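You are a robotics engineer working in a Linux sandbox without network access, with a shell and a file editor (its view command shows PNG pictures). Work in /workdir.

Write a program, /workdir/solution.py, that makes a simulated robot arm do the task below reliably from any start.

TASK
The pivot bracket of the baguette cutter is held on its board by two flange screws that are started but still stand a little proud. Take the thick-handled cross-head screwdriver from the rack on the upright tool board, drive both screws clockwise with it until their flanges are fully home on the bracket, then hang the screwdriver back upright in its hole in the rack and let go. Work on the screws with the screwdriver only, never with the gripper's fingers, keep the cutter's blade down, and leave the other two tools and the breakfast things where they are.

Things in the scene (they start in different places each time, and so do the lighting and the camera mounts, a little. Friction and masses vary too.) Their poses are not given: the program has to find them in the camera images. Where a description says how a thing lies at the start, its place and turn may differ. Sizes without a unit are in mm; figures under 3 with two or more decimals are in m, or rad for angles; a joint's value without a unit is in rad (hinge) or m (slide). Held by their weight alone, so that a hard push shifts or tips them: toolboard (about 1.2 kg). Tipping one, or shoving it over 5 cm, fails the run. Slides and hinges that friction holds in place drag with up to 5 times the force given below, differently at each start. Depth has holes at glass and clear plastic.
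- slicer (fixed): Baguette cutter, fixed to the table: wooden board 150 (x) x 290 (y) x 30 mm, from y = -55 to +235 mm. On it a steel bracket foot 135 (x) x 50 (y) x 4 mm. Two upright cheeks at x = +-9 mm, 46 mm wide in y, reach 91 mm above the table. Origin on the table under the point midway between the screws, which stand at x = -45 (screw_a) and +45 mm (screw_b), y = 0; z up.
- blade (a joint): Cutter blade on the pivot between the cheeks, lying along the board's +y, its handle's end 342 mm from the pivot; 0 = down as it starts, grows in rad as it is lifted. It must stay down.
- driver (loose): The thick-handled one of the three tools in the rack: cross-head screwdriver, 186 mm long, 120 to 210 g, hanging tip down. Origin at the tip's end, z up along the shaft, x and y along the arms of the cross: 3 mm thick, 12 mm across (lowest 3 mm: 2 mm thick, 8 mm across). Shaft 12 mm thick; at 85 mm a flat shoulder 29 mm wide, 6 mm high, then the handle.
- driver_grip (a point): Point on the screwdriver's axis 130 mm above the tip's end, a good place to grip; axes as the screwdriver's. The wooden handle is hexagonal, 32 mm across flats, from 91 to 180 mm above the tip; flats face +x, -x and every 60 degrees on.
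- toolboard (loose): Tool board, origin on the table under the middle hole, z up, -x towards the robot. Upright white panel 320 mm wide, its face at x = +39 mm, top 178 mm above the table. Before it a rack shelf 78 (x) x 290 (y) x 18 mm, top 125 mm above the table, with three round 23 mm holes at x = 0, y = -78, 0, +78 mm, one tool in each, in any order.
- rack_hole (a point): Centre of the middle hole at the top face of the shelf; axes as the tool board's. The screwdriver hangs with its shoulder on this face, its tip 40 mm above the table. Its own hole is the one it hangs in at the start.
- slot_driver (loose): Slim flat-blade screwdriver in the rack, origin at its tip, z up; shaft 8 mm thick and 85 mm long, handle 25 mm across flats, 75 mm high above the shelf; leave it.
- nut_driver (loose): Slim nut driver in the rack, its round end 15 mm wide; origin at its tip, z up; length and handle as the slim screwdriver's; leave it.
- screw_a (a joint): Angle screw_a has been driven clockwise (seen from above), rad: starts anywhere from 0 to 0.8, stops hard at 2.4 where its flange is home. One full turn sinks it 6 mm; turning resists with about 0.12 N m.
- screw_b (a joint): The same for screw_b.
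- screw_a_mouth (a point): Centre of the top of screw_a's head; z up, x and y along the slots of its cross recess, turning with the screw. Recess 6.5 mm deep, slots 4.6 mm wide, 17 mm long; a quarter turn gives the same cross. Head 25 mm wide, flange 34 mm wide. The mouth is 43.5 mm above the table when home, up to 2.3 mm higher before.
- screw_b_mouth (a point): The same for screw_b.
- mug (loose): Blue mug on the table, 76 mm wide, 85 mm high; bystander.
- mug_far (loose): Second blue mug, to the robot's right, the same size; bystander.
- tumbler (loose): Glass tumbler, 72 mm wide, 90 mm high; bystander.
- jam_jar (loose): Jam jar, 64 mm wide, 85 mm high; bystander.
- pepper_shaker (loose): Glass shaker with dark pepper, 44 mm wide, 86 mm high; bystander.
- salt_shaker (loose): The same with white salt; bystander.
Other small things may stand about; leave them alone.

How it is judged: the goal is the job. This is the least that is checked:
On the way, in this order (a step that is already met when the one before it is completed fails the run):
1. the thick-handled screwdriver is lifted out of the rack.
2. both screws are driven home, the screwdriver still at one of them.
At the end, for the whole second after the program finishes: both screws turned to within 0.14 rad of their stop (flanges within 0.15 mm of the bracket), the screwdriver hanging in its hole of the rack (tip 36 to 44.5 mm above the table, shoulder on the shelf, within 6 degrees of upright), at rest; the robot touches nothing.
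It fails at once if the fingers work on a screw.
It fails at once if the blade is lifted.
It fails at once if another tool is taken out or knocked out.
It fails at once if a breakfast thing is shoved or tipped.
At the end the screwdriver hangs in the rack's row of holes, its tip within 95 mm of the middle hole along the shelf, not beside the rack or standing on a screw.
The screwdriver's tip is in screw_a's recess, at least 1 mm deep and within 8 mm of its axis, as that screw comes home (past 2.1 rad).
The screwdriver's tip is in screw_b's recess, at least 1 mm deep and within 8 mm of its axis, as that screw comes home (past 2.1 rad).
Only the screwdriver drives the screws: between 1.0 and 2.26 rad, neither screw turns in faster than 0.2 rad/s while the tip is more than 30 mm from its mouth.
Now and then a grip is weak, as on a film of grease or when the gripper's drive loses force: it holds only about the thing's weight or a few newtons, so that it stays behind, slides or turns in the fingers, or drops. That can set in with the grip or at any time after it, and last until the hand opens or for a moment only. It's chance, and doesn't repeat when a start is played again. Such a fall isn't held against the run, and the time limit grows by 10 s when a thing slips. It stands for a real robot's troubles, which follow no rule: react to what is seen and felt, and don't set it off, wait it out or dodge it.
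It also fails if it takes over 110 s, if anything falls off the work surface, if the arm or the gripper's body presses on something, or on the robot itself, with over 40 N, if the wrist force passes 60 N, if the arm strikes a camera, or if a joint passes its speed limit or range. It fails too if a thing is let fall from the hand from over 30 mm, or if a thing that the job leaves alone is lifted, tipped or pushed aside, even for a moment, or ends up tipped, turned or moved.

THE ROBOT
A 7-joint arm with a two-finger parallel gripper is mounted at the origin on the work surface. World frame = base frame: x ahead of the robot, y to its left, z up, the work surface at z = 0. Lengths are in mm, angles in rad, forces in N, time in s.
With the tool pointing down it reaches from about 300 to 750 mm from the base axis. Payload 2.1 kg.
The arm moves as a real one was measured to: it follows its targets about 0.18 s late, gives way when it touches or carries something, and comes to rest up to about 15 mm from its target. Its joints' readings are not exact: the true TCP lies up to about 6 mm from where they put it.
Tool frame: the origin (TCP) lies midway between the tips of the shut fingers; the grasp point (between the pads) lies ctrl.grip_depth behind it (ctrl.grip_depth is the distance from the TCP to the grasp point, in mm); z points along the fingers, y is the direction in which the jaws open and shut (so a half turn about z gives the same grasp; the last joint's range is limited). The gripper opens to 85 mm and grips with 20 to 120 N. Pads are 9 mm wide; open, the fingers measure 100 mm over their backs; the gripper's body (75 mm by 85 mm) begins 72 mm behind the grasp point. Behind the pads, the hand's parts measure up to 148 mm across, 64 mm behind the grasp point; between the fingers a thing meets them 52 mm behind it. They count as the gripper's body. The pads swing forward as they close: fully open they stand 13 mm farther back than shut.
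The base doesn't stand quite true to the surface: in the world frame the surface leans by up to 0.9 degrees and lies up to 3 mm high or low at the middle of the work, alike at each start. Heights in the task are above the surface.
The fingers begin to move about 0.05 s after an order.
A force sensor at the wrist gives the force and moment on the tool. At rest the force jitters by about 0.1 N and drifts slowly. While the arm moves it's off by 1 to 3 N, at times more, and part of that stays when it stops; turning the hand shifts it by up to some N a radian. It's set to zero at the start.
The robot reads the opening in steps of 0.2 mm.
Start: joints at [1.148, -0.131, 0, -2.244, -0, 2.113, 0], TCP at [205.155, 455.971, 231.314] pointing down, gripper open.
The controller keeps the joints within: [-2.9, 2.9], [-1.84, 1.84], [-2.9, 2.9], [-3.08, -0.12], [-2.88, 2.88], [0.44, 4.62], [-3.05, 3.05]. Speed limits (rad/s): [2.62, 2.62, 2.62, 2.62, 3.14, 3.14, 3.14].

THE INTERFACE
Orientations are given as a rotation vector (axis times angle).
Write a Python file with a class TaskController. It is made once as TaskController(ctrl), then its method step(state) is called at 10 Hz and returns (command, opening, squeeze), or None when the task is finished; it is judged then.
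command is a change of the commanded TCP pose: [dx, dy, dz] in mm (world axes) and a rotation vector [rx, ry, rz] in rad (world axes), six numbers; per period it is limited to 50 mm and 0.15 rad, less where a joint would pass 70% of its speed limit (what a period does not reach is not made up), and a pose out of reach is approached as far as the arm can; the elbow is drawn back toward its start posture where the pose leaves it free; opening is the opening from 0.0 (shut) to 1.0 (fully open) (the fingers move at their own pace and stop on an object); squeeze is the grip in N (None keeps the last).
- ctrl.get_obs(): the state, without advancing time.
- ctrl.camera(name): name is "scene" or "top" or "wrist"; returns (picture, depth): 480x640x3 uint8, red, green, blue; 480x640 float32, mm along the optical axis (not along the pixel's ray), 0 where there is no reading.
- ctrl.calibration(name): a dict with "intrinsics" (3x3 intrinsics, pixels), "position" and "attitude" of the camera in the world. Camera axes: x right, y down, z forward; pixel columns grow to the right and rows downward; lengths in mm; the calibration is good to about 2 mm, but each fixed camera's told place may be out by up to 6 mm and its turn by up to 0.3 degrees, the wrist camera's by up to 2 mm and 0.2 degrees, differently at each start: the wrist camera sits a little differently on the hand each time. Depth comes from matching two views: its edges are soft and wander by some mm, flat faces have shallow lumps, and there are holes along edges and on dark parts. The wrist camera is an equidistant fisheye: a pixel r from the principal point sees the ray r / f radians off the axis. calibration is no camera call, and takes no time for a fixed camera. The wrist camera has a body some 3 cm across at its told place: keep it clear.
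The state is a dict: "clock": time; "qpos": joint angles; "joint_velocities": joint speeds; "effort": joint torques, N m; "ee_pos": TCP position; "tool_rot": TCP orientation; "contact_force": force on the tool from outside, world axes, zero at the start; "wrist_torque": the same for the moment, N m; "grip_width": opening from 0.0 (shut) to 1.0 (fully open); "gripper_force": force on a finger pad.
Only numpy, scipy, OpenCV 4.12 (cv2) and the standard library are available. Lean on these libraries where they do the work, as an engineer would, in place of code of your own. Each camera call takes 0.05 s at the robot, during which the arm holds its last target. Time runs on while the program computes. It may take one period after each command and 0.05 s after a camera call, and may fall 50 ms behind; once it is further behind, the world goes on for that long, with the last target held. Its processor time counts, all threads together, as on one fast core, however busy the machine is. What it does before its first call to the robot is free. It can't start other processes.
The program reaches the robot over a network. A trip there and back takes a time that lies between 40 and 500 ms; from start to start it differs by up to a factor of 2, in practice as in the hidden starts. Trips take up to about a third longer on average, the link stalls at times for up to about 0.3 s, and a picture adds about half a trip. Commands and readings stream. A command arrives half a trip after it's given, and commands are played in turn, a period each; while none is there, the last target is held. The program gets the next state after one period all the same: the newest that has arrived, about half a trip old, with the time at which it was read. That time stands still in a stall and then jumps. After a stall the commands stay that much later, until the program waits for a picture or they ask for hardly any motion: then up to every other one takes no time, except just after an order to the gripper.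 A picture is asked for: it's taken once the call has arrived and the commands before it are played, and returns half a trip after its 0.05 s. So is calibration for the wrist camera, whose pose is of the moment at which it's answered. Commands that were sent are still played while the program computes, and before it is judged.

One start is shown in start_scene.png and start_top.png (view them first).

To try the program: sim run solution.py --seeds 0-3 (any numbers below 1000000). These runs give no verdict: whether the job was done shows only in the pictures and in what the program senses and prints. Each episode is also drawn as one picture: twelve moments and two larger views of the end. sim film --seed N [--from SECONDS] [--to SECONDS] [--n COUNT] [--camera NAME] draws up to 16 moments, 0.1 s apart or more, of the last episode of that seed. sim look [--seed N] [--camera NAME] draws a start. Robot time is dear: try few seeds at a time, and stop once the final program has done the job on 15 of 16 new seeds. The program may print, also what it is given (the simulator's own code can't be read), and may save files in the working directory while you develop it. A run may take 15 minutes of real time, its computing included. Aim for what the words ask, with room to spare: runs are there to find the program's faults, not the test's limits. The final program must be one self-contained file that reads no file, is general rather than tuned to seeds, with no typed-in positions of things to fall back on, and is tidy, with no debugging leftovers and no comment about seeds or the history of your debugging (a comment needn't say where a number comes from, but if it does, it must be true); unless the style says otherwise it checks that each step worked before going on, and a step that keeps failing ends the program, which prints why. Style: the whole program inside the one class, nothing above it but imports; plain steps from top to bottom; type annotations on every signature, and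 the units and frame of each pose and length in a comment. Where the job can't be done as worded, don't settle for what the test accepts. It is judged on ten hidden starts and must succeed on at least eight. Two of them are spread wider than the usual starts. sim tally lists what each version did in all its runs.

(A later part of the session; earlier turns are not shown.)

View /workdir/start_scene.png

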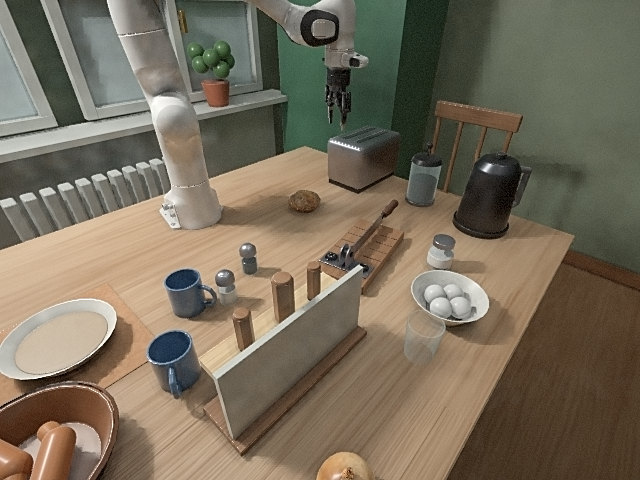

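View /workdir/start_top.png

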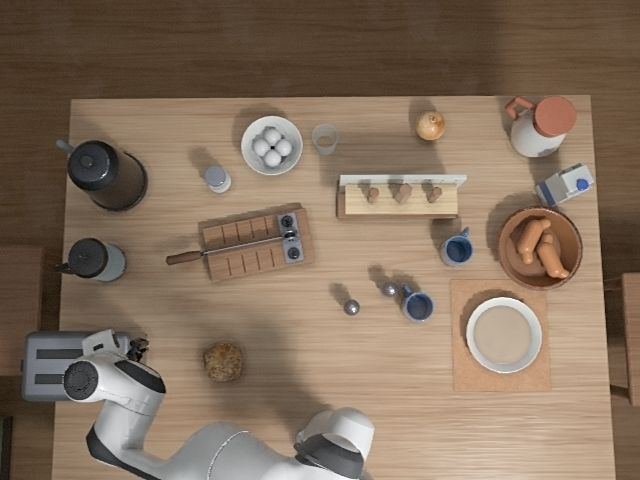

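```bash
cd /workdir && cat solution.py
```

```bash
cd /workdir && sim run solution.py --seeds 200-203 2>&1 | tail -60
```

```text
from collections import deque
from collections.abc import Generator
from typing import Any

import cv2
import numpy as np
from scipy.optimize import least_squares
from scipy.spatial.transform import Rotation


class TaskController:
    """Drives the cutter's two screws home with the thick screwdriver and hangs it back.

    Lengths are in mm, angles in rad, forces in N, moments in N m. Poses are in the world
    frame, as the arm's readings give it, unless a comment names another frame. A yaw is
    the heading of an x axis about world z. Each step is a generator that yields one
    command per period.
    """

    Steps = Generator[np.ndarray, None, Any]

    class Failed(Exception):
        """A step cannot be done; the message says why."""

    class Slipped(Exception):
        """The screwdriver is no longer held as it was."""

    PERIOD = 0.1  # s
    DELAY = 6  # periods from a command until the readings show it
    FLIP = Rotation.from_rotvec([np.pi, 0.0, 0.0])  # tool pointing down at yaw 0
    LEVEL = np.eye(3)[:2]  # the two horizontal axes
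    UP = np.array([0.0, 0.0, 1.0])

    # Screwdriver: mm along its axis from the tip, and mm from its axis.
    LENGTH = 186.0
    SHOULDER = 85.0
    GRIP_HEIGHT = 144.0  # leaves the handle's top well clear of the fingers' linkage
    LYING_GRIP = 136.0  # where it is picked up after a fall
    HALF_FLATS = 16.0
    SHAFT_RADIUS = 6.0

    # Heights above the table, mm.
    SHELF = 125.0
    HANGING_TOP = 226.0  # of the thick handle in the rack
    MOUTH = 45.0  # of a screw that still stands proud
    TRAVEL = 230.0  # of the tip while carrying: above the other tools
    OVER_CHEEKS = 118.0  # of the tip between the two screws

    # Height map of the reachable part of the table: corner and cell in mm, rows along x.
    MAP_CORNER = np.array([200.0, -600.0])
    MAP_CELL = 5.0
    MAP_SHAPE = (132, 240)

    JAWS_CLEAR = 52.0 / 85.0  # opening that fits between the tools and the panel
    SQUEEZE = 120.0  # N
    GENTLE = 20.0  # N
    LINKAGE = 52.0  # mm behind the grasp point, where a thing meets the fingers' linkage
    JOINT_FRICTION = 0.52  # N m that the last joint needs to turn without load
    SENSOR_ARM = 0.37  # m from the wrist sensor to the held tip

    def __init__(self, ctrl: Any) -> None:
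        self.ctrl = ctrl
        self.state = ctrl.get_obs()
        self.opening, self.squeeze = 1.0, self.SQUEEZE
        self.holding = False

        # The working point is the TCP, or the screwdriver's tip while it is held.
        self.point = np.zeros(3)  # mm, tool frame
        self.grip = Rotation.identity()  # tool frame: the axes whose z is kept pointing down
        self.twist = 0.0  # of the handle about that z, from lying flat against the pads
        self.cross = 0.0  # yaw of the tip's cross less the hand's, without the twist

        # The commanded TCP pose and what it is made of: where the working point should be,
        # the trim that makes up for sag and friction, and the attitude Rz(yaw) * lean.
        self.command_pos = np.array(self.state["ee_pos"], float)
        self.command_rot = Rotation.from_rotvec(self.state["tool_rot"])
        self.aim = self.command_pos.copy()
        self.trim = np.zeros(3)
        self.yaw = self._heading(self.command_rot)
        self.lean = self._spin(-self.yaw) * self.command_rot
        self.recent_trims = deque([self.trim.copy()] * self.DELAY, maxlen=self.DELAY)
        self.free_moment = np.zeros(3)  # wrist moment while the tip touches nothing

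        # The scene, filled in from the pictures.
        self.plane = np.zeros(3)  # the top camera's table height is plane . (x, y, 1)
        self.table_shift = 0.0  # how much higher the wrist camera finds the table
        self.relief = np.zeros(self.MAP_SHAPE)  # greatest height above the table in each map cell
        self.rack_yaw = 0.0
        self.handle = np.zeros(3)  # centre of the hanging handle's top
        self.handle_yaw = 0.0  # of the flat that is taken to be square to the tip's cross
        self.hole = np.zeros(3)  # centre of the screwdriver's hole, on the shelf's top face
        self.screws: list[dict] = []  # mouth, yaw of its cross, rad turned so far, whether home
        self.parking = self.aim.copy()  # TCP position that leaves the top camera a free view

        self.steps = self._job()

    def step(self, state: dict) -> tuple[np.ndarray, float, float] | None:
        self.state = state
        try:
            return next(self.steps), self.opening, self.squeeze
        except StopIteration:
            print("Done: both screws are home and the screwdriver hangs in its hole.")
        except self.Failed as reason:
            print(f"Stopped: {reason}.")
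        return None

    # ------------------------------------------------------------------ the job

    def _job(self) -> Steps:
        self._learn_wrist_camera()
        self._survey()
        yield from self._inspect_screws()
        slipped = False
        for _ in range(7):
            try:
                if slipped:
                    yield from self._recover()
                for screw in self.screws:
                    if not screw["home"]:
                        if not self.holding:
                            yield from self._take_from_rack()
                        yield from self._drive(screw)
                if self.holding:
                    yield from self._hang_up()
                yield from self._check_hanging()
                return
            except self.Slipped as sign:
                print(f"Recovering: {sign}.")
                slipped = True
        raise self.Failed("the screwdriver keeps slipping")

    def _inspect_screws(self) -> Steps:
        """Finds both screws with the wrist camera, from above the cutter."""
        middle = (self.screws[0]["mouth"] + self.screws[1]["mouth"]) / 2
        yaw = self._bearing(middle)
        view = np.r_[middle[:2] + 45.0 * self._unit(yaw), self._table(middle) + 270.0]
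        yield from self._move(view, yaw, via=self.aim + 90.0 * self.UP)
        for _ in range(4):
            yield from self._rest()
            picture = self._look()
            found = [self._find_screw(picture, screw, 28.0) for screw in self.screws]
            apart = np.linalg.norm(self.screws[0]["mouth"] - self.screws[1]["mouth"])
            if all(found) and abs(apart - 90.0) < 4.0:
                self.table_shift = np.mean([screw["mouth"][2] for screw in self.screws]) - middle[2]
                self.handle[2] += self.table_shift
                return
            yield from self._move(self.aim, self.yaw + 0.5)
        raise self.Failed("the two screws are not seen on the cutter")

    def _take_from_rack(self) -> Steps:
        """Grips the handle across two flats and lifts it part of the way out of its hole."""
        self.opening = self.JAWS_CLEAR
        for attempt in range(3):
            yield from self._move(self.handle + [12.0 - 12.0 * attempt, 0.0, 40.0], self.rack_yaw)
            yield from self._arrive()
            if self._find_handle(self._look()):
                break
        else:
            raise self.Failed("the thick handle is not seen in the rack")
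        yaw = self.rack_yaw + self._wrap(self.handle_yaw + np.pi / 6 - self.rack_yaw, np.pi / 3)
        self._retrim()
        yield from self._move(self.handle + 5.0 * self.UP, yaw)
        yield from self._settle(3.0, 2.5)

        depth = self.LENGTH - self.GRIP_HEIGHT + self.ctrl.grip_depth - 1.0  # of the TCP below the top
        yield from self._move(self.handle - (depth - 8.0) * self.UP, yaw, speed=120.0, steer=True)
        yield from self._rest()
        self._find_handle(self._look())
        yield from self._move(self.handle - depth * self.UP, yaw)
        yield from self._settle(1.3, 3.0)
        self.cross = self.handle_yaw - yaw - self._wrap(self.handle_yaw - yaw - np.pi / 6, np.pi / 3)
        self.hole = self.handle - (self.LENGTH - self.SHOULDER) * self.UP

        yield from self._close()
        self._work_with(np.array([0.0, 0.0, self.LENGTH - depth]), Rotation.identity())
        self.holding = True
        yield from self._move(self.aim + 45.0 * self.UP, yaw, speed=150.0)
        yield from self._wait(2)
        self._check_grip(self._look(), 8.0)

    def _drive(self, screw: dict) -> Steps:
        """Seats the tip in one screw, turns it to its stop and lifts the tip out."""
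        for _ in range(4):
            yield from self._approach(screw)
            if (yield from self._seat(screw)):
                self._check_grip(self._look())
                yield from self._turn(screw)
            yield from self._lift_off(screw)
            if screw["home"]:
                print(f"A screw is at its stop after about {screw['turned']:.1f} rad.")
                return
        raise self.Failed("a screw cannot be driven home")

    def _approach(self, screw: dict) -> Steps:
        """Looks at screw and tip together, then holds the tip over the recess, turned to fit."""
        wound = self._bearing(screw["mouth"]) + 1.35  # leaves the last joint room for the whole drive
        yaw = wound + self._wrap(screw["cross"] - self.cross + self.twist - wound, np.pi / 2)
        for attempt in range(3):
            beside = screw["mouth"] + np.r_[(22.0 + 5.0 * attempt) * self._along_cutter(yaw), 14.0]
            yield from self._carry(beside, yaw)
            yield from self._rest()
            picture = self._look()
            self._check_grip(picture)
            if self._find_screw(picture, screw, 12.0):
                break
        else:
            raise self.Failed("a screw is not seen from close by")
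        self._retrim()
        yaw += self._wrap(screw["cross"] - self.cross + self.twist - yaw, np.pi / 2)
        yield from self._move(screw["mouth"] + 4.0 * self.UP, yaw)
        yield from self._wait(self.DELAY)
        self._retrim()

    def _seat(self, screw: dict) -> Steps:
        """Presses the tip lightly on the head and slides it across until it drops into the recess.

        The arm sticks over several mm along its reach but hardly across it, so each pass runs
        along the reach, on a line that is held by steering. Later passes try the other two
        ways in which the cross may lie to the handle's flats, then lines to either side.
        """
        mouth, fitted_yaw, cross = screw["mouth"], self.yaw, self.cross
        outward = self._unit(self._bearing(mouth))
        across = self._unit(self._bearing(mouth) + np.pi / 2)
        self.free_moment = self.state["wrist_torque"].copy()
        yield from self._move(mouth - 8.0 * self.UP, fitted_yaw, speed=16.0)
        slack = 0.0  # mm of command that a reversal takes up
        for line, flats in ((0.0, 0), (0.0, 1), (0.0, -1), (1.3, 0), (-1.3, 0)):
            yaw = fitted_yaw + flats * np.pi / 6
            if abs(yaw - self.yaw) > 0.2:
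                yield from self._move(self.aim, yaw)
            self.aim[:2] = mouth[:2] + line * across
            sense = np.sign((mouth - self._point_now())[:2] @ outward)
            self.trim[:2] += sense * slack * outward
            for tick in range(45):
                self._feel_grip()
                if self._depth_in(screw) > 2.8:
                    self.cross = cross + flats * np.pi / 3
                    return (yield from self._press_in(screw, yaw))
                if sense * (self._point_now() - mouth)[:2] @ outward > 1.8:
                    break
                self.trim[:2] += sense * 0.55 * outward
                self.yaw = yaw + 0.09 * np.sin(0.8 * tick)
                self._steer(np.r_[across, 0.0][None])
                yield self._command()
            slack = 12.0
        return False

    def _press_in(self, screw: dict, yaw: float) -> Steps:
        """Rocks the tip about yaw under more pressure until its wider part is in as well."""
        for tick in range(20):
            if tick > 4 and self._depth_in(screw) > 5.8:
                break
            self.aim[2] = max(self.aim[2] - 2.5, screw["mouth"][2] - 20.0)
            self.yaw = yaw + 0.14 * np.sin(0.6 * tick)
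            self._give_way()
            yield self._command()
        return self._depth_in(screw) > 2.8

    def _turn(self, screw: dict) -> Steps:
        """Turns clockwise until the screw stops hard, then takes the load off the tip.

        The screw runs at about 0.15 N m, tightens gently to about 0.35 N m and then stops,
        whereupon the load climbs by about 2 N m a radian as the pads yield. The last joint's
        effort gives the load's level, which the wrist sensor's drift hides; the wrist sensor
        gives its slope, which the effort's jolts hide.
        """
        start, before = self._held_yaw(), screw["turned"]
        yaws, moments, loads = [start], [self.state["wrist_torque"][2]], deque([0.0] * 3, maxlen=3)
        play, speed, stopped = 0.0, 0.0, False  # play: rad turned before the tip took hold
        while not stopped and play < 1.5 and start - yaws[-1] - play < 3.1 and self.state["qpos"][6] < 2.85:
            self._feel_grip()
            if self._depth_in(screw) > 12.5:
                raise self.Slipped("the hand is sliding down the handle")
            yaws.append(self._held_yaw())
            moments.append(self.state["wrist_torque"][2])
            loads.append(self.state["effort"][6] - self.JOINT_FRICTION)
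            if np.median(loads) > 0.08:
                screw["turned"] += yaws[-2] - yaws[-1]
            elif screw["turned"] - before < 0.4:
                play += yaws[-2] - yaws[-1]
            earlier = np.flatnonzero(np.array(yaws) > yaws[-1] + 0.1)
            steep = len(earlier) > 0 and moments[-1] - moments[earlier[-1]] > 0.11
            stopped = steep and min(loads[-1], loads[-2]) > 0.42
            if before + start - self.yaw - max(play - 0.25, 0.0) < 1.7 and self.state["qpos"][6] < 2.2:
                speed = min(speed + 0.3, 0.9)  # the stop is still out of reach
            else:
                speed = 0.17 if np.median(loads) > 0.25 else 0.3
            self.yaw -= speed * self.PERIOD
            self._give_way()
            yield self._command()
        screw["home"] = stopped and screw["turned"] > 1.2
        if play < 1.5:  # a long play means that the cross lies otherwise than was thought
            self.cross -= np.pi / 3 * max(round((play - 0.15) / (np.pi / 6)), 0)

        # Back by the pads' wind-up and a little of the tip's play, which leaves the screw as it is.
        release = yaws[-1] + max(loads[-1], 0.0) / 2.2 + 0.09
        for yaw in np.linspace(self.yaw, release, 6)[1:]:
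            self.yaw = yaw
            self._give_way()
            yield self._command()
        yield from self._wait(2)

    def _lift_off(self, screw: dict) -> Steps:
        """Lifts the tip just clear of the screw and checks that the screwdriver came along."""
        self._reaim()
        yield from self._move(np.r_[self.aim[:2], screw["mouth"][2] + 12.0], self.yaw)
        yield from self._wait(3)
< truncated lines 308-761 >
...) -> np.ndarray:
        """Log brightness on the level plane through centre: rows along x, columns along y."""
        count = int(round(half / cell))
        x, y = np.mgrid[-count:count + 1, -count:count + 1] * cell
        rays = (np.stack([x, y, np.zeros_like(x)], -1) + centre - picture["eye"]) @ picture["gaze"].as_matrix()
        aside = np.hypot(rays[..., 0], rays[..., 1]) + 1e-9
        scale = self.lens[0, 0] * np.arctan2(aside, rays[..., 2]) / aside
        pixels = self.lens[:2, 2] + rays[..., :2] * scale[..., None]
        view = cv2.remap(picture["grey"], pixels.astype(np.float32), None, cv2.INTER_CUBIC)
        return np.log(view.astype(np.float32) + 10.0)

    def _match(self, view: np.ndarray, pattern: np.ndarray, mask: np.ndarray, cell: float) -> tuple[float, np.ndarray]:
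        """Best correlation of pattern in view, and its offset (mm) from the view's centre."""
        mask = mask.astype(np.float32)
        pattern = ((pattern - pattern[mask > 0].mean()) * mask).astype(np.float32)
        view = view - view.mean()
        spread = (cv2.matchTemplate(view * view, mask, cv2.TM_CCORR)
                  - cv2.matchTemplate(view, mask, cv2.TM_CCORR) ** 2 / mask.sum())
        score = cv2.matchTemplate(view, pattern, cv2.TM_CCORR)
        score /= np.sqrt(np.maximum(spread, 0.1) * (pattern ** 2).sum())
        peak = np.array(np.unravel_index(score.argmax(), score.shape))
        return float(score.max()), (peak - (np.array(score.shape) - 1) / 2) * cell

    def _find_screw(self, picture: dict, screw: dict, reach: float) -> bool:
        """Updates a screw's mouth and the yaw of its cross, searching within reach (mm)."""
        mouth = screw["mouth"].copy()
        near = self._within(picture["world"], mouth, reach + 25.0)
        near = near[abs(near[:, 2] - mouth[2] + 6.0) < 24.0]
        if len(near) < 500:
            return False
        mouth[2] = np.median(near[:, 2]) + 13.0  # from the board and the bracket

        # The dark flange on the bright bracket.
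        radius = np.hypot(*np.mgrid[-22:23, -22:23])
        view = self._plan_view(picture, mouth - [0.0, 0.0, 7.0], reach + 22.0, 1.0)
        disc, offset = self._match(view, np.clip(radius - 16.5, 0.0, 1.0), radius < 22.5, 1.0)
        mouth[:2] += offset
        head = self._within(near, mouth, 10.0)
        if disc < 0.5 or len(head) < 50:
            return False
        mouth[2] = np.percentile(head[:, 2], 72)

        # The darker cross in the head's top face.
        cell = 0.25
        view = self._plan_view(picture, mouth, 15.0, cell)
        u, v = np.mgrid[-44:45, -44:45] * cell
        fits = []
        for yaw in np.radians(np.arange(0.0, 90.0, 5.0)):
            x, y = abs(u * np.cos(yaw) + v * np.sin(yaw)), abs(v * np.cos(yaw) - u * np.sin(yaw))
            outside = np.maximum(np.minimum(x, y) - 2.3, np.maximum(x, y) - 8.5)
            pattern = np.clip(outside / 1.5 + 0.5, 0.0, 1.0)
            fits.append((*self._match(view, pattern, np.hypot(u, v) < 11.0, cell), yaw))
        best = int(np.argmax([fit[0] for fit in fits]))
        score, offset, yaw = fits[best]
        if score < 0.5:
            return False
        before, after = fits[best - 1][0], fits[(best + 1) % len(fits)][0]
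        screw["cross"] = yaw + np.radians(2.5) * (after - before) / (2 * score - before - after + 1e-9)
        screw["mouth"] = mouth + np.r_[offset, 0.0]
        return True

    def _find_handle(self, picture: dict) -> bool:
        """Updates the top of the hanging handle and the yaw of its flats."""
        near = self._within(picture["world"], self.handle, 45.0)
        cap = near[abs(near[:, 2] - self.handle[2]) < 20.0]
        if len(cap) < 300:
            return False
        top = np.median(cap[cap[:, 2] > np.percentile(cap[:, 2], 70) - 2.0], axis=0)
        top[2] = np.median(self._within(cap, top, 9.0)[:, 2])
        sides = self._within(near, top, 22.0)
        facing = (sides[:, :2] - top[:2]) @ (picture["eye"][:2] - top[:2]) > 0
        sides = sides[facing & (sides[:, 2] < top[2] - 12.0) & (sides[:, 2] > top[2] - 85.0), :2]
        if len(sides) < 100:
            return False

        def misfit(pose: np.ndarray) -> np.ndarray:
            return np.r_[self._off_hexagon(sides[::3] - pose[:2], pose[2]), 0.3 * (pose[:2] - top[:2])]

        fit = min((least_squares(misfit, [*top[:2], yaw], loss="cauchy", f_scale=0.5, max_nfev=12)
                   for yaw in (-0.35, 0.0, 0.35)), key=lambda result: result.cost)
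        if np.median(np.abs(fit.fun)) > 0.8:
            return False
        self.handle = np.r_[fit.x[:2], top[2]]
        self.handle_yaw += self._wrap(fit.x[2] - self.handle_yaw, np.pi / 3)
        return True

    def _hand_filled(self, picture: dict) -> bool:
        """Whether the depth shows something between the pads."""
        x, y, z = picture["local"].T
        between = (abs(x) < 28.0) & (abs(y) < 7.0) & (z > -55.0) & (z < 15.0)
        return self._width() > 18.0 and np.count_nonzero(between) > 200

    def _measure_grip(self, picture: dict) -> bool:
        """Fits the screwdriver to the depth between the fingers and makes its tip the working point."""
        if not self._hand_filled(picture):
            return False
        x, y, z = picture["local"].T
        points = picture["local"][(abs(y) < 12.0) & (z < 180.0) & (z > -76.0) & ((x > -28.0) | (z > -50.0))]
        points = points[np.linalg.norm(np.cross(points - self.point, self.grip.apply(self.UP)), axis=1) < 90.0]
        grid = np.arange(-0.8, 0.81, 0.05), np.arange(-15.0, 16.0, 3.0), np.arange(-60.0, 61.0, 4.0)
        fit = self._fit_driver(points, *self._search_driver(points, self.point, self.grip, *grid))
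        if fit is None:
            return False
        tip, axes = fit
        grip = Rotation.align_vectors([axes.apply(self.UP)], [self.UP])[0]
        self.twist = self._wrap(self._heading(grip.inv() * axes), np.pi / 3)
        self._work_with(tip, grip)
        return True

    def _search_driver(self, points: np.ndarray, tip: np.ndarray, axes: Rotation, swings: np.ndarray,
                       asides: np.ndarray, alongs: np.ndarray) -> tuple[np.ndarray, Rotation]:
        """The best pose on a grid about (tip, axes): swung about its y at the grip, shifted in its x and z.

        The poses are in the frame of the points, z towards the tip and flats facing y.
        """
        pivot = tip - axes.apply(self.GRIP_HEIGHT * self.UP)
        local = axes.inv().apply(points[::len(points) // 300 + 1] - pivot)
        best = (-1.0, tip, axes)
        for swing in swings:
            turn = Rotation.from_rotvec([0.0, swing, 0.0])
            x, y, z = turn.inv().apply(local).astype(np.float32).T
            radius = np.hypot(x - asides.astype(np.float32)[:, None, None], y)
            height = np.float32(self.GRIP_HEIGHT) - z + alongs.astype(np.float32)[:, None]
            handle = np.maximum(radius - 17.0, np.maximum(88.0 - height, height - self.LENGTH))
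            shaft = np.maximum(radius - self.SHAFT_RADIUS, np.maximum(-height, height - 91.0))
            score = np.maximum(3.5 - abs(np.minimum(handle, shaft)), 0.0).sum(axis=-1)
            i, j = np.unravel_index(score.argmax(), score.shape)
            if score[i, j] > best[0]:
                shifted = (axes * turn).apply([asides[i], 0.0, alongs[j] + self.GRIP_HEIGHT])
                best = (score[i, j], pivot + shifted, axes * turn)
        return best[1:]

    def _fit_driver(self, points: np.ndarray, tip: np.ndarray, axes: Rotation) -> tuple[np.ndarray, Rotation] | None:
        """Refines a pose from _search_driver on the flats, the top and the shaft; None if they do not fit."""
        for gate, twists in ((5.0, (0.0, 0.35, -0.35)), (3.0, (0.0,))):
            local = (points - tip) @ axes.as_matrix()
            height, radius = -local[:, 2], np.hypot(local[:, 0], local[:, 1])
            handle = local[(height > 98.0) & (height < 172.0) & (abs(radius - 17.0) < gate)]
            shaft = local[(height > 14.0) & (height < 55.0) & (abs(radius - self.SHAFT_RADIUS) < gate)]
            top = height[(radius < 10.0) & (abs(height - self.LENGTH) < gate)]
            if len(handle) < 200:
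                return None
            if len(top) > 100:
                slide = self.LENGTH - np.median(top)
            else:  # seen from the side, the handle's lower end marks the place along the axis
                slide = self.SHOULDER + 4.0 - np.percentile(height[(height > 55.0) & (abs(radius - 17.0) < 3.0)], 2)
            handle = handle[::len(handle) // 600 + 1]

            def misfit(pose: np.ndarray) -> np.ndarray:
                """pose: the tip's shift (mm), the axis' slopes and the twist."""
                on_handle, on_shaft = (part[:, :2] - pose[:2] - np.outer(part[:, 2], pose[2:4])
                                       for part in (handle, shaft))
                return np.r_[self._off_hexagon(on_handle, pose[4] + np.pi / 6),
                             np.linalg.norm(on_shaft, axis=1) - self.SHAFT_RADIUS]

            fit = min((least_squares(misfit, [0.0, 0.0, 0.0, 0.0, twist], loss="cauchy", f_scale=0.5,
                                     x_scale=[1.0, 1.0, 0.01, 0.01, 0.05], max_nfev=8) for twist in twists),
                      key=lambda result: result.cost)
            tip = tip + axes.apply([*fit.x[:2], slide])
            axes = axes * Rotation.from_rotvec([-fit.x[3], fit.x[2], 0.0]) * self._spin(fit.x[4])
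        return (tip, axes) if np.median(abs(fit.fun)) < 0.7 else None

    def _rise_over_relief(self, points: np.ndarray) -> np.ndarray:
        """How far each point stands above what was there at the start, mm."""
        before = cv2.dilate(self.relief, np.ones((3, 3)))[self._cells(points)[0]]
        return points[:, 2] - points[:, :2] @ self.plane[:2] - self.plane[2] - before

    def _find_newcomer(self, points: np.ndarray) -> np.ndarray:
        """The middle of the top of the largest low thing that was not there at the start."""
        low = points[:, 2] < self._table(self.handle) + 85.0
        new = points[low & (self._rise_over_relief(points) > 14.0)]
        cells = self._cells(new)[0]
        marked = np.zeros(self.MAP_SHAPE, np.uint8)
        marked[cells] = 1
        blobs = cv2.connectedComponents(cv2.morphologyEx(marked, cv2.MORPH_OPEN, np.ones((3, 3))))[1][cells]
        if np.count_nonzero(blobs) < 60:
            raise self.Failed("the fallen screwdriver is not seen lying within reach")
        return np.median(new[blobs == np.bincount(blobs[blobs > 0]).argmax()], axis=0)

    def _find_lying(self, picture: dict, place: np.ndarray) -> tuple[np.ndarray, Rotation]:
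        """The tip and the axes (z towards the tip) of the screwdriver whose handle lies at place."""
        points = self._within(picture["world"], place, 170.0)
        rise = self._rise_over_relief(points)
        points = points[(rise - np.median(rise) > 9.0) & (abs(points[:, 2] - place[2]) < 40.0)]
        handle = self._within(points, place, 25.0)
        if len(handle) > 100:
            level = np.percentile(handle[:, 2], 75) - self.HALF_FLATS
            axes = Rotation.from_rotvec([np.pi / 2, 0.0, 0.0])
            tip = np.r_[place[:2], level] + axes.apply(self.GRIP_HEIGHT * self.UP)
            grid = np.arange(0.0, 2 * np.pi, 0.06), np.arange(-16.0, 17.0, 4.0), np.arange(-32.0, 33.0, 4.0)
            fit = self._fit_driver(points, *self._search_driver(points, tip, axes, *grid))
            if fit is not None:
                return fit
        raise self.Failed("the fallen screwdriver's pose cannot be made out")

    def _find_hole(self, picture: dict) -> bool:
        """Updates the centre of the empty hole: the disc where most rays pass below the shelf's top."""
        points, eye = picture["world"], picture["eye"]
        shelf = self._within(points, self.hole, 30.0)
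        shelf = shelf[abs(shelf[:, 2] - self.hole[2]) < 8.0]
        if len(shelf) < 200:
            return False
        level = np.median(shelf[:, 2])
        points = points[points[:, 2] < level + 2.0]
        crossing = eye + (points - eye) * ((level - eye[2]) / (points[:, 2:] - eye[2]))
        near = np.linalg.norm(crossing[:, :2] - self.hole[:2], axis=1) < 30.0
        offsets, sunk = crossing[near, :2] - self.hole[:2], points[near, 2] < level - 2.5
        votes = np.histogram2d(*offsets.T, bins=121, range=[[-30.25, 30.25]] * 2, weights=2.0 * sunk - 1.0)[0]
        disc = np.hypot(*np.mgrid[-24:25, -24:25]) * 0.5 < 12.0
        score = cv2.matchTemplate(votes.astype(np.float32), disc.astype(np.float32), cv2.TM_CCORR)
        if score.max() < 100.0:
            return False
        peak = np.argwhere(score > 0.9 * score.max()).mean(axis=0)
        self.hole = np.r_[self.hole[:2] + (peak - (len(score) - 1) / 2) * 0.5, level]
        return True

    # ------------------------------------------------------------------ geometry

    def _table(self, place: np.ndarray) -> float:
        """World z of the table under place, mm."""
        return float(self.plane @ [place[0], place[1], 1.0]) + self.table_shift

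    def _along_cutter(self, yaw: float) -> np.ndarray:
        """The unit vector along the cutter's blade, in the sense nearer to yaw."""
        x, y = (self.screws[1]["mouth"] - self.screws[0]["mouth"])[:2]
        along = np.array([-y, x]) / np.hypot(x, y)
        return along if along @ self._unit(yaw) > 0 else -along

    def _off_hexagon(self, offsets: np.ndarray, yaw: float) -> np.ndarray:
        """Distances (mm) of 2-D offsets outside the handle's section, a flat facing yaw."""
        return (offsets @ self._unit(yaw + np.arange(6) * np.pi / 3)).max(axis=1) - self.HALF_FLATS

    @staticmethod
    def _within(points: np.ndarray, centre: np.ndarray, radius: float) -> np.ndarray:
        """The points within radius (mm) of the vertical through centre."""
        return points[(points[:, 0] - centre[0]) ** 2 + (points[:, 1] - centre[1]) ** 2 < radius ** 2]

    @staticmethod
    def _pixel_grid(lens: np.ndarray) -> tuple[np.ndarray, np.ndarray]:
        """Every pixel's offset from the principal point, in focal lengths."""
        rows, columns = np.mgrid[:480, :640]
        return (columns - lens[0, 2]) / lens[0, 0], (rows - lens[1, 2]) / lens[1, 1]

    @staticmethod
    def _unit(yaw: float | np.ndarray) -> np.ndarray:
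        return np.array([np.cos(yaw), np.sin(yaw)])

    @staticmethod
    def _bearing(vector: np.ndarray) -> float:
        return float(np.arctan2(vector[1], vector[0]))

    @staticmethod
    def _spin(yaw: float) -> Rotation:
        return Rotation.from_rotvec([0.0, 0.0, yaw])

    @staticmethod
    def _heading(rot: Rotation) -> float:
        x_axis = rot.apply([1.0, 0.0, 0.0])
        return float(np.arctan2(x_axis[1], x_axis[0]))

    @staticmethod
    def _wrap(angle: float, period: float) -> float:
        """The angle brought within half a period of zero."""
        return (angle + period / 2) % period - period / 2
```

```text
seed 200: ran (59.49 s, 0.36 s of it while the program computed)
  peaks (forces smoothed over 0.04 s; joint_speed as a share of its limit): {'wrist_N': 11.95, 'joint_speed': 0.42}
  printed:
    A screw is at its stop after about 2.4 rad.
    A screw is at its stop after about 2.3 rad.
    Done: both screws are home and the screwdriver hangs in its hole.
seed 201: ran (57.17 s, 0.35 s of it while the program computed)
  peaks (forces smoothed over 0.04 s; joint_speed as a share of its limit): {'wrist_N': 12.71, 'joint_speed': 0.61}
  printed:
    A screw is at its stop after about 2.3 rad.
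    A screw is at its stop after about 2.3 rad.
    Done: both screws are home and the screwdriver hangs in its hole.
seed 202: ran (54.47 s, 0.37 s of it while the program computed)
  peaks (forces smoothed over 0.04 s; joint_speed as a share of its limit): {'wrist_N': 11.93, 'joint_speed': 0.42}
  printed:
    A screw is at its stop after about 2.5 rad.
    A screw is at its stop after about 2.6 rad.
    Done: both screws are home and the screwdriver hangs in its hole.
seed 203: ran (60.68 s, 0.37 s of it while the program computed)
  peaks (forces smoothed over 0.04 s; joint_speed as a share of its limit): {'wrist_N': 10.69, 'joint_speed': 0.44}
  printed:
    A screw is at its stop after about 2.8 rad.
    A screw is at its stop after about 2.7 rad.
    Done: both screws are home and the screwdriver hangs in its hole.
seed 200 drawn, picture: /workdir/pics/film_36_200.png
seed 201 drawn, picture: /workdir/pics/film_36_201.png
seed 202 drawn, picture: /workdir/pics/film_36_202.png
seed 203 drawn, picture: /workdir/pics/film_36_203.png
4 run
```

View /workdir/pics/film_36_203.png

```bash
cd /workdir && sed -n 305,765p solution.py
```

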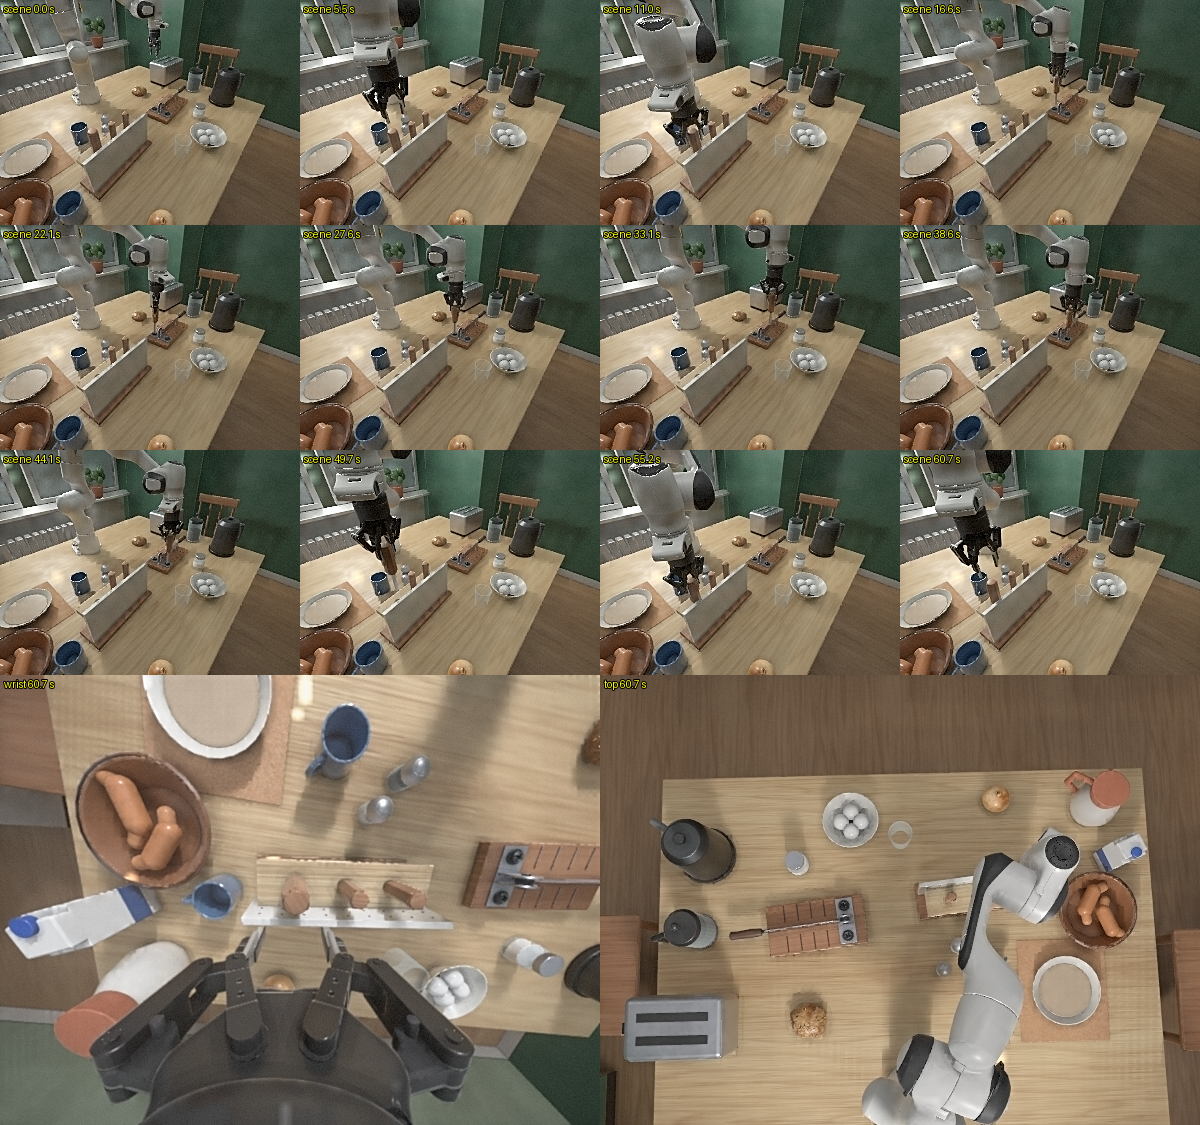

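```text
        self._reaim()
        yield from self._move(np.r_[self.aim[:2], screw["mouth"][2] + 12.0], self.yaw)
        yield from self._wait(3)
        self._check_grip(self._look())

    def _hang_up(self) -> Steps:
        """Carries the screwdriver to its hole, feeds the tip in and sets it down."""
        yaw = self.rack_yaw
        for _ in range(3):
            yield from self._carry(self.hole + np.r_[6.0 * self._unit(yaw), 55.0], yaw)
            yield from self._arrive()
            picture = self._look()
            self._require_grip(picture)
            self._find_hole(picture)
            self._retrim()
            yield from self._move(self.hole + 8.0 * self.UP, yaw)
            yield from self._settle(2.0, 3.0)
            yield from self._move(self.hole - 16.0 * self.UP, yaw, steer=True)
            yield from self._wait(3)
            if self._measure_grip(self._look()) and self._point_now()[2] < self.hole[2] - 7.0:
                yield from self._set_down()
                return
        raise self.Failed("the tip does not enter its hole")

    def _set_down(self) -> Steps:
        """With the tip in its hole: lowers until the shelf bears the shoulder, lets go and rises."""
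        hanging = self.hole - self.SHOULDER * self.UP
        yield from self._move(hanging + 7.0 * self.UP, self.yaw, speed=100.0, steer=True)
        yield from self._settle(1.8, 1.2)
        free = self.state["contact_force"][2]
        for _ in range(22):
            if self.state["contact_force"][2] - free > 2.0:
                break
            self.aim[2] -= 1.0
            yield self._command()
        self.handle_yaw = self.yaw + self.cross - self.twist
        self.handle = self.hole + (self.LENGTH - self.SHOULDER) * self.UP
        yield from self._open(self.JAWS_CLEAR)
        yield from self._rise(self.handle[2] + 45.0)

    def _check_hanging(self) -> Steps:
        """Checks from above that the handle stands over its hole at the hanging height."""
        expected = self.hole + (self.LENGTH - self.SHOULDER) * self.UP
        for _ in range(2):
            yield from self._move(expected + [12.0, 0.0, 45.0], self.rack_yaw)
            yield from self._rest()
            if (self._find_handle(self._look()) and abs(self.handle[2] - expected[2]) < 5.0
                    and np.linalg.norm(self.handle - expected) < 13.0):
                return
        raise self.Failed("the screwdriver is not seen hanging in its hole")

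    # ------------------------------------------------------------------ after a slip

    def _recover(self) -> Steps:
        """Ends with a sound grip, or with the screwdriver back in the rack."""
        self.holding = False
        yield from self._wait(4)
        for _ in range(3):
            picture = self._look()
            if not self._hand_filled(picture):
                yield from self._open(self.JAWS_CLEAR)
                yield from self._fetch()
                return
            if self._measure_grip(picture):
                break
        else:
            raise self.Failed("how the screwdriver lies in the hand cannot be made out")
        self.holding = True
        self._reaim()
        tip = self._point_now()
        if np.linalg.norm((tip - self.hole)[:2]) < 12.0 and tip[2] < self.hole[2] - 3.0:
            yield from self._set_down()
            return
        screw = min(self.screws, key=lambda each: np.linalg.norm(each["mouth"] - tip))
        if np.linalg.norm((screw["mouth"] - tip)[:2]) > 45.0 or not (yield from self._regrip(screw)):
            yield from self._hang_up()

    def _regrip(self, screw: dict) -> Steps:
        """Stands the screwdriver on a screw and opens and shuts the hand before it can topple.

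        Returns whether the grip is then fit for driving.
        """
        if self._tilt() > 0.25:
            return False
        mouth = screw["mouth"]
        if self._depth_in(screw) < -2.0:
            yield from self._move(mouth + 8.0 * self.UP, self.yaw)
            yield from self._settle(3.0, 1.5)
            self.free_moment = self.state["wrist_torque"].copy()
        slid = np.clip(self._headroom() - (self.LINKAGE + self.GRIP_HEIGHT - self.LENGTH), 0.0, 30.0)
        yield from self._move(np.r_[self.aim[:2], mouth[2] - 6.0 - slid], self._held_yaw(), speed=50.0)
        yield from self._wait(4)
        self._require_grip(self._look())

        # With no load on the tip, the hand stays where it is when it lets go.
        yield from self._move(np.r_[self.aim[:2], self._point_now()[2]], self.yaw)
        for _ in range(self.DELAY):
            self._give_way()
            yield self._command()
        self.opening, self.squeeze = 43.0 / 85.0, self.GENTLE
        yield from self._wait(2)
        self.opening = 0.0
        yield from self._wait(2)
        self._require_grip(self._look())
        if self._headroom() > 2.5:  # nearer than that, a hard squeeze pinches the top in the linkage
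            self.squeeze = self.SQUEEZE
        if abs(self.twist) > 0.12:  # the pads, pulling the flats square, may turn the screw
            screw["home"] = False

        self._reaim()
        yield from self._move(np.r_[self.aim[:2], mouth[2] + 14.0], self.yaw)
        yield from self._wait(4)
        self._require_grip(self._look())
        off_centre = (self.point - self.grip.apply(self.GRIP_HEIGHT * self.UP))[0]
        return (self.state["gripper_force"] > 0.5 * self.SQUEEZE and self._headroom() < 30.0
                and self._tilt() < 0.14 and abs(self.twist) < 0.2 and abs(off_centre) < 7.0)

    def _fetch(self) -> Steps:
        """Finds the dropped screwdriver; if it is not in its hole, picks it up and hangs it there."""
        clear = self._table(self.aim) + 275.0  # TCP height above all that stands on the table
        yield from self._rise(clear)
        yield from self._move(np.r_[self.parking[:2], clear + 40.0], self._bearing(self.parking))
        yield from self._wait(2)
        scene = self._top_view()
        cap = self._within(scene, self.handle, 22.0)
        if np.count_nonzero(abs(cap[:, 2] - self.handle[2] + self.table_shift) < 14.0) > 10:
            yield from self._move(np.r_[self.handle[:2], clear], self.rack_yaw)
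            return
        place = self._find_newcomer(scene)
        yield from self._move(np.r_[place[:2], clear], self._bearing(place))
        yield from self._rest()
        picture = self._look()
        tip, axes = self._find_lying(picture, place)
        along = axes.apply(self.UP)
        grasp = tip - self.LYING_GRIP * along
        yaw = self.yaw + np.clip(self._wrap(self._bearing(-along) - self.yaw, 2 * np.pi), -2.9, 2.9)
        yield from self._pick_up(grasp, yaw, self._choose_slant(scene, picture["world"], grasp, yaw), clear)
        yield from self._hang_up()

    def _pick_up(self, grasp: np.ndarray, yaw: float, slant: float, clear: float) -> Steps:
        """Picks up the lying screwdriver, the fingers slanting towards its tip so that it can be stood upright."""
        self._work_with(-self.ctrl.grip_depth * self.UP, Rotation.identity())
        self.opening = 56.0 / 85.0
        yield from self._move(np.r_[grasp[:2], clear], yaw)
        leaning = self.grip = Rotation.from_rotvec([0.0, slant, 0.0])
        yield from self._move(grasp + 55.0 * self.UP, yaw, via=np.r_[grasp[:2], clear])
        yield from self._arrive()
        self._retrim()
        yield from self._settle(3.0, 1.5)
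        if np.linalg.norm(self._point_now() - self.aim) > 8.0:
            raise self.Failed("the fallen screwdriver is out of reach")
        yield from self._move(grasp, yaw, speed=90.0, steer=True)
        yield from self._wait(self.DELAY)
        yield from self._close()
        yield from self._move(grasp + 40.0 * self.UP, yaw, speed=100.0)
        yield from self._wait(2)

        lying = Rotation.from_rotvec([0.0, slant - np.pi / 2, 0.0])
        self._work_with(self.point + lying.apply(self.LYING_GRIP * self.UP), lying)
        self._require_grip(self._look())
        self.holding = True
        lying, self.grip = self.grip, leaning
        yield from self._move(np.r_[self.aim[:2], self._table(self.aim) + self.TRAVEL], yaw)
        self.grip = lying

    def _choose_slant(self, scene: np.ndarray, close_up: np.ndarray, grasp: np.ndarray, yaw: float) -> float:
        """The hand's lean from the vertical at which it has room around grasp.

        scene and close_up are depth points from the top camera and from the wrist camera.
        """
        scene = self._within(scene, grasp, 330.0)
        scene = np.concatenate([scene[scene[:, 2] < grasp[2] + 230.0] - drop * self.UP
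                                for drop in (0.0, 40.0, 80.0, 120.0)])  # things are solid under their tops
        scene = scene[scene[:, 2] > grasp[2] + 15.0] - grasp
        close_up = self._within(close_up, grasp, 90.0)
        close_up = close_up[close_up[:, 2] > grasp[2] + 2.0] - grasp
        for slant in (0.8, 0.55, 0.35):
            tool = self._spin(yaw) * self.FLIP * Rotation.from_rotvec([0.0, -slant, 0.0])
            x, y, z = tool.inv().apply(close_up).T
            fingers = (abs(x) < 16.0) & (abs(y) > 24.0) & (abs(y) < 39.0) & (z > -60.0)
            x, y, z = tool.inv().apply(scene).T
            body = (abs(x) < 42.0) & (abs(y) < 74.0) & (z < -62.0) & (z > -130.0)
            wrist = (x > -100.0) & (x < 60.0) & (abs(y) < 60.0) & (z < -130.0) & (z > -330.0)
            flange = grasp - tool.apply(300.0 * self.UP)
            if fingers.sum() < 40 and (body | wrist).sum() < 10 and np.linalg.norm(flange[:2]) < 760.0:
                return slant
        raise self.Failed("the fallen screwdriver lies where the hand has no room or reach")

    # ------------------------------------------------------------------ moving

    def _command(self) -> np.ndarray:
        """The change of the commanded TCP pose that follows from aim, trim, yaw and lean."""
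        if self.holding and self._width() < 18.0:
            raise self.Slipped("the fingers have shut on nothing")
        rot = self._spin(self.yaw) * self.lean
        shift = self.aim + self.trim - rot.apply(self.point) - self.command_pos
        turn = (rot * self.command_rot.inv()).as_rotvec()
        share = 1.0 / max(1.0, np.linalg.norm(shift) / 48.0, np.linalg.norm(turn) / 0.145)
        self.command_pos = self.command_pos + share * shift
        self.command_rot = Rotation.from_rotvec(share * turn) * self.command_rot
        self.recent_trims.append(self.trim.copy())
        return share * np.r_[shift, turn]

    def _work_with(self, point: np.ndarray, grip: Rotation) -> None:
        """Changes the working point (mm, tool frame) and its axes without moving the arm."""
        self.aim = self.aim + self.command_rot.apply(point - self.point)
        self.point, self.grip = point, grip

    def _move(self, goal: np.ndarray, yaw: float, speed: float = 450.0, steer: bool = False,
              via: np.ndarray | None = None) -> Steps:
        """Moves the working point to goal, upright at yaw, at a peak speed in mm/s."""
        start, start_yaw, start_lean = self.aim.copy(), self.yaw, self.lean
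        via = (start + goal) / 2 if via is None else via
        righting = (self.FLIP * self.grip.inv() * start_lean.inv()).as_rotvec()
        length = np.linalg.norm(via - start) + np.linalg.norm(goal - via)
        angle = abs(yaw - start_yaw) + 1.5 * np.linalg.norm(righting)
        duration = max(1.5 * length / speed, 1.5 * angle / 1.4, np.sqrt(length / 250.0))
        count = max(2, int(np.ceil(duration / self.PERIOD)))
        for tick in range(1, count + 1):
            s = (tick / count) ** 2 * (3 - 2 * tick / count)
            self.aim = (1 - s) ** 2 * start + 2 * s * (1 - s) * via + s * s * goal
            self.yaw = start_yaw + s * (yaw - start_yaw)
            self.lean = Rotation.from_rotvec(s * righting) * start_lean
            if steer:
                self._steer(self.LEVEL)
            yield self._command()

    def _carry(self, goal: np.ndarray, yaw: float) -> Steps:
        """Takes the tip to goal, over whatever stands between."""
        if np.linalg.norm(goal[:2] - self.aim[:2]) > 45.0:
            on_cutter = all(np.linalg.norm(end[:2] - self.screws[0]["mouth"][:2]) < 125.0
                            and end[2] < self._table(end) + self.OVER_CHEEKS for end in (self.aim, goal))
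            height = self._table(goal) + (self.OVER_CHEEKS if on_cutter else self.TRAVEL)
            if self.aim[2] < height - 1.0:
                yield from self._move(np.r_[self.aim[:2], height], self.yaw)
            self.trim[:2] = 0.0
            yield from self._move(np.r_[goal[:2], height], yaw)
        yield from self._move(goal, yaw, speed=300.0)

    def _rise(self, height: float) -> Steps:
        """Takes the empty hand straight up to a TCP height (mm) as it leans, then sets it upright."""
        self._work_with(np.zeros(3), self.lean.inv() * self.FLIP)
        yield from self._move(np.r_[self.aim[:2], max(height, self.aim[2])], self.yaw, speed=200.0)
        self.grip, self.twist = Rotation.identity(), 0.0

    def _retrim(self) -> None:
        """Takes the resting arm's whole error into the trim."""
        self.trim = np.clip(self.trim + self.aim - self._point_now(), -20.0, 20.0)
        self.recent_trims.extend([self.trim.copy()] * self.DELAY)

    def _reaim(self) -> None:
        """Moves the aim sideways to where the working point is, leaving the command as it is."""
        shift = (self._point_now() - self.aim) * [1.0, 1.0, 0.0]
        self.aim, self.trim = self.aim + shift, self.trim - shift

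    def _steer(self, axes: np.ndarray) -> None:
        """One period of trimming the working point onto its aim along the given unit rows."""
        error = axes @ (self.aim - self._point_now())
        pending = axes @ (self.trim - self.recent_trims[0])
        change = np.clip(0.4 * (error - pending) + 0.15 * np.clip(error, -1.0, 1.0), -2.0, 2.0)
        self.trim = np.clip(self.trim + change @ axes, -25.0, 25.0)

    def _settle(self, tolerance: float, patience: float) -> Steps:
        """Trims until the working point stays within tolerance (mm) of its aim, or patience (s) ends."""
        yield from self._wait(self.DELAY - 1)
        good = 0
        for _ in range(int(patience / self.PERIOD)):
            error = (self.aim - self._point_now()) * [1.0, 1.0, 0.4]
            good = good + 1 if np.linalg.norm(error) < tolerance else 0
            if good >= 3:
                return
            self._steer(np.eye(3))
            yield self._command()

    def _give_way(self) -> None:
        """One period of yielding to the sideways force on the tip, read from the wrist's moment."""
        moment = self.state["wrist_torque"] - self.free_moment
        sideways = np.array([-moment[1], moment[0]]) / self.SENSOR_ARM
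        self.aim[:2] += np.clip(0.25 * sideways, -0.8, 0.8)

    def _wait(self, periods: int) -> Steps:
        for _ in range(periods):
            yield self._command()

    def _rest(self) -> Steps:
        """Waits until the arm has all but stopped, so that a picture's pose is known."""
        yield from self._wait(4)
        for _ in range(10):
            before, clock = self._point_now(), self.state["clock"]
            yield self._command()
            if np.linalg.norm(self._point_now() - before) < 12.0 * (self.state["clock"] - clock):
                return

    def _arrive(self) -> Steps:
        """Rests in free air, making up any motion that the arm's speed or reach has cut short."""
        for _ in range(3):
            yield from self._rest()
            tool = Rotation.from_rotvec(self.state["tool_rot"])
            if (np.linalg.norm(self.state["ee_pos"] - self.command_pos) < 20.0
                    and (tool * self.command_rot.inv()).magnitude() < 0.06):
                return
            self.command_pos, self.command_rot = np.array(self.state["ee_pos"], float), tool
            yield from self._wait(4)

    def _close(self) -> Steps:
        """Shuts the fingers and waits for the squeeze to build up."""
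        self.opening, self.squeeze = 0.0, self.SQUEEZE
        yield from self._wait(5)
        for _ in range(8):
            if self.state["gripper_force"] > 0.7 * self.SQUEEZE:
                return
            yield self._command()

    def _open(self, opening: float) -> Steps:
        """Lets go and waits until the fingers stand clear."""
        self.holding, self.opening = False, opening
        for _ in range(20):
            yield self._command()
            if self.state["grip_width"] > opening - 0.08:
                return
        raise self.Failed("the fingers do not open")

    # ------------------------------------------------------------------ feeling

    def _feel_grip(self) -> None:
        if self.state["gripper_force"] < 0.4 * self.SQUEEZE:
            raise self.Slipped("the fingers have lost their force")

    def _require_grip(self, picture: dict) -> None:
        if not self._measure_grip(picture):
            raise self.Slipped("the screwdriver is not in the hand")

    def _check_grip(self, picture: dict, play: float = 2.0) -> None:
        """Measures the grip anew; the screwdriver must not have slid by more than play (mm), or swung."""
        reach, twist = self.point[2], self.twist
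        self._require_grip(picture)
        if abs(self.point[2] - reach) > play or self._tilt() > 0.16 or abs(self.twist - twist) > 0.2:
            raise self.Slipped("the screwdriver has moved in the fingers")
        self._feel_grip()

    def _tilt(self) -> float:
        """Angle between the held screwdriver and the fingers."""
        return float(self.grip.magnitude())

    def _headroom(self) -> float:
        """Room between the handle's top and the fingers' linkage, mm."""
        return self.point[2] - self.LENGTH + self.ctrl.grip_depth + self.LINKAGE

    def _point_now(self) -> np.ndarray:
        return self.state["ee_pos"] + Rotation.from_rotvec(self.state["tool_rot"]).apply(self.point)

    def _held_yaw(self) -> float:
        """The measured counterpart of self.yaw."""
        heading = self._heading(Rotation.from_rotvec(self.state["tool_rot"]) * self.grip)
        return self.yaw + self._wrap(heading - self.yaw, 2 * np.pi)

    def _depth_in(self, screw: dict) -> float:
        """How far the tip is below the screw's mouth, mm."""
        return screw["mouth"][2] - self._point_now()[2]

    def _width(self) -> float:
        """The opening, mm."""
        return 85.0 * self.state["grip_width"]

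    # ------------------------------------------------------------------ seeing

    def _learn_wrist_camera(self) -> None:
        """Notes the wrist camera's pose on the hand and the ray of each pixel, in the tool frame."""
        wrist = self.ctrl.calibration("wrist")
        tool = Rotation.from_rotvec(self.state["tool_rot"])
        self.lens = wrist["intrinsics"]
        self.camera_pos = tool.inv().apply(wrist["position"] - self.state["ee_pos"])
        self.camera_rot = tool.inv() * Rotation.from_rotvec(wrist["attitude"])
        x, y = self._pixel_grid(self.lens)
        off_axis = np.hypot(x, y) + 1e-9
        stretch = np.tan(off_axis) / off_axis
        rays = np.stack([x * stretch, y * stretch, np.ones_like(x)], -1)  # per mm of depth
        self.rays = rays @ self.camera_rot.as_matrix().T

    def _top_view(self) -> np.ndarray:
        """The top camera's depth points over the reachable part of the table."""
        top = self.ctrl.calibration("top")
        depth = self.ctrl.camera("top")[1]
        x, y = self._pixel_grid(top["intrinsics"])
        points = np.stack([x * depth, y * depth, depth], -1)[depth > 0]
        points = points @ Rotation.from_rotvec(top["attitude"]).as_matrix().T + top["position"]
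        return points[self._cells(points)[1] & (points[:, 2] > -40.0)]

    def _cells(self, points: np.ndarray) -> tuple[tuple, np.ndarray]:
        """The map cells under points, and which of the points are over the map."""
        cells = np.floor((points[:, :2] - self.MAP_CORNER) / self.MAP_CELL).astype(int)
        inside = np.clip(cells, 0, np.array(self.MAP_SHAPE) - 1)
        return tuple(inside.T), np.all(cells == inside, axis=1)

    def _survey(self) -> None:
        """Finds the table, the rack, the thick handle and the cutter in the top camera's depth."""
        points = self._top_view()
        design = np.c_[points[:, :2], np.ones(len(points))]
        for tolerance in (20.0, 10.0, 6.0):
            flat = np.flatnonzero(abs(points[:, 2] - design @ self.plane) < tolerance)[::5]
            self.plane = np.linalg.lstsq(design[flat], points[flat, 2], rcond=None)[0]
        height = points[:, 2] - design @ self.plane
        np.maximum.at(self.relief, self._cells(points)[0], height)
        self._find_rack(points, height)
        self._find_cutter(points, height)

    def _find_rack(self, points: np.ndarray, height: np.ndarray) -> None:
        """The rack is the tall blob with the most area at the shelf's height; the thick handle is its top."""
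        tall = ((self.relief > 110.0) & (self.relief < 245.0)).astype(np.uint8)
        labels = cv2.connectedComponents(cv2.morphologyEx(tall, cv2.MORPH_CLOSE, np.ones((3, 3))))[1]
        blobs = labels[self._cells(points)[0]]
        on_shelf = (abs(height - self.SHELF) < 8.0) & (blobs > 0)
        in_rack = blobs == np.bincount(blobs[on_shelf], minlength=1).argmax()
        cap = points[in_rack & (height > self.HANGING_TOP - 14.0)]
        if np.count_nonzero(in_rack & on_shelf) < 1000 or len(cap) < 10:
            raise self.Failed("the rack with the thick screwdriver is not seen")
        _, (first, second), degrees = cv2.minAreaRect(points[in_rack & on_shelf, :2].astype(np.float32))
        self.rack_yaw = self._wrap(np.radians(degrees) + (0.0 if first < second else np.pi / 2), np.pi)
        self.handle = np.median(cap, axis=0)
        self.handle[2] = self._table(self.handle) + self.HANGING_TOP
        self.handle_yaw = self.rack_yaw  # a first guess, which seating the tip puts right

    def _find_cutter(self, points: np.ndarray, height: np.ndarray) -> None:
        """The cutter is the best match of its board's outline; the screws are at the end with the cheeks."""
        board = ((self.relief > 20.0) & (self.relief < 45.0)).astype(np.float32)
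        u, v = np.mgrid[-38:39, -38:39] * self.MAP_CELL
        fits = []
        for yaw in np.radians(np.arange(0.0, 180.0, 4.0)):
            x, y = abs(u * np.cos(yaw) + v * np.sin(yaw)), abs(v * np.cos(yaw) - u * np.sin(yaw))
            outline = 2.0 * ((x < 75.0) & (y < 145.0)) - ((x < 95.0) & (y < 165.0))
            score = cv2.filter2D(board, -1, outline, borderType=cv2.BORDER_CONSTANT)
            peak = np.array(np.unravel_index(score.argmax(), score.shape))
            fits.append((score.max(), self.MAP_CORNER + (peak + 0.5) * self.MAP_CELL, yaw))
        score, centre, yaw = max(fits, key=lambda fit: fit[0])
        if score * self.MAP_CELL ** 2 < 0.5 * 150.0 * 290.0:
            raise self.Failed("the cutter is not seen")
        ends = [centre + side * 90.0 * self._unit(yaw + np.pi / 2) for side in (-1, 1)]
        raised = points[(height > 55.0) & (height < 100.0)]
        origin = max(ends, key=lambda end: len(self._within(raised, end, 25.0)))
        for side in (-1, 1):
            place = origin + side * 45.0 * self._unit(yaw)
            mouth = np.r_[place, self._table(place) + self.MOUTH]
            self.screws.append({"mouth": mouth, "cross": 0.0, "turned": 0.0, "home": False})

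    def _look(self) -> dict:
        """A wrist picture: grey image, depth points in the tool and world frames, camera pose."""
        image, depth = self.ctrl.camera("wrist")
        self.state = self.ctrl.get_obs()
        tool = Rotation.from_rotvec(self.state["tool_rot"])
        window = np.s_[20:430, 130:520]
        seen = depth[window] > 0
        local = self.rays[window][seen] * depth[window][seen, None] + self.camera_pos
        return {"grey": cv2.cvtColor(image, cv2.COLOR_RGB2GRAY), "local": local,
                "world": local @ tool.as_matrix().T + self.state["ee_pos"],
                "eye": self.state["ee_pos"] + tool.apply(self.camera_pos), "gaze": tool * self.camera_rot}

    def _plan_view(self, picture: dict, centre: np.ndarray, half: float, cell: float) -> np.ndarray:
        """Log brightness on the level plane through centre: rows along x, columns along y."""
        count = int(round(half / cell))
        x, y = np.mgrid[-count:count + 1, -count:count + 1] * cell
        rays = (np.stack([x, y, np.zeros_like(x)], -1) + centre - picture["eye"]) @ picture["gaze"].as_matrix()
```

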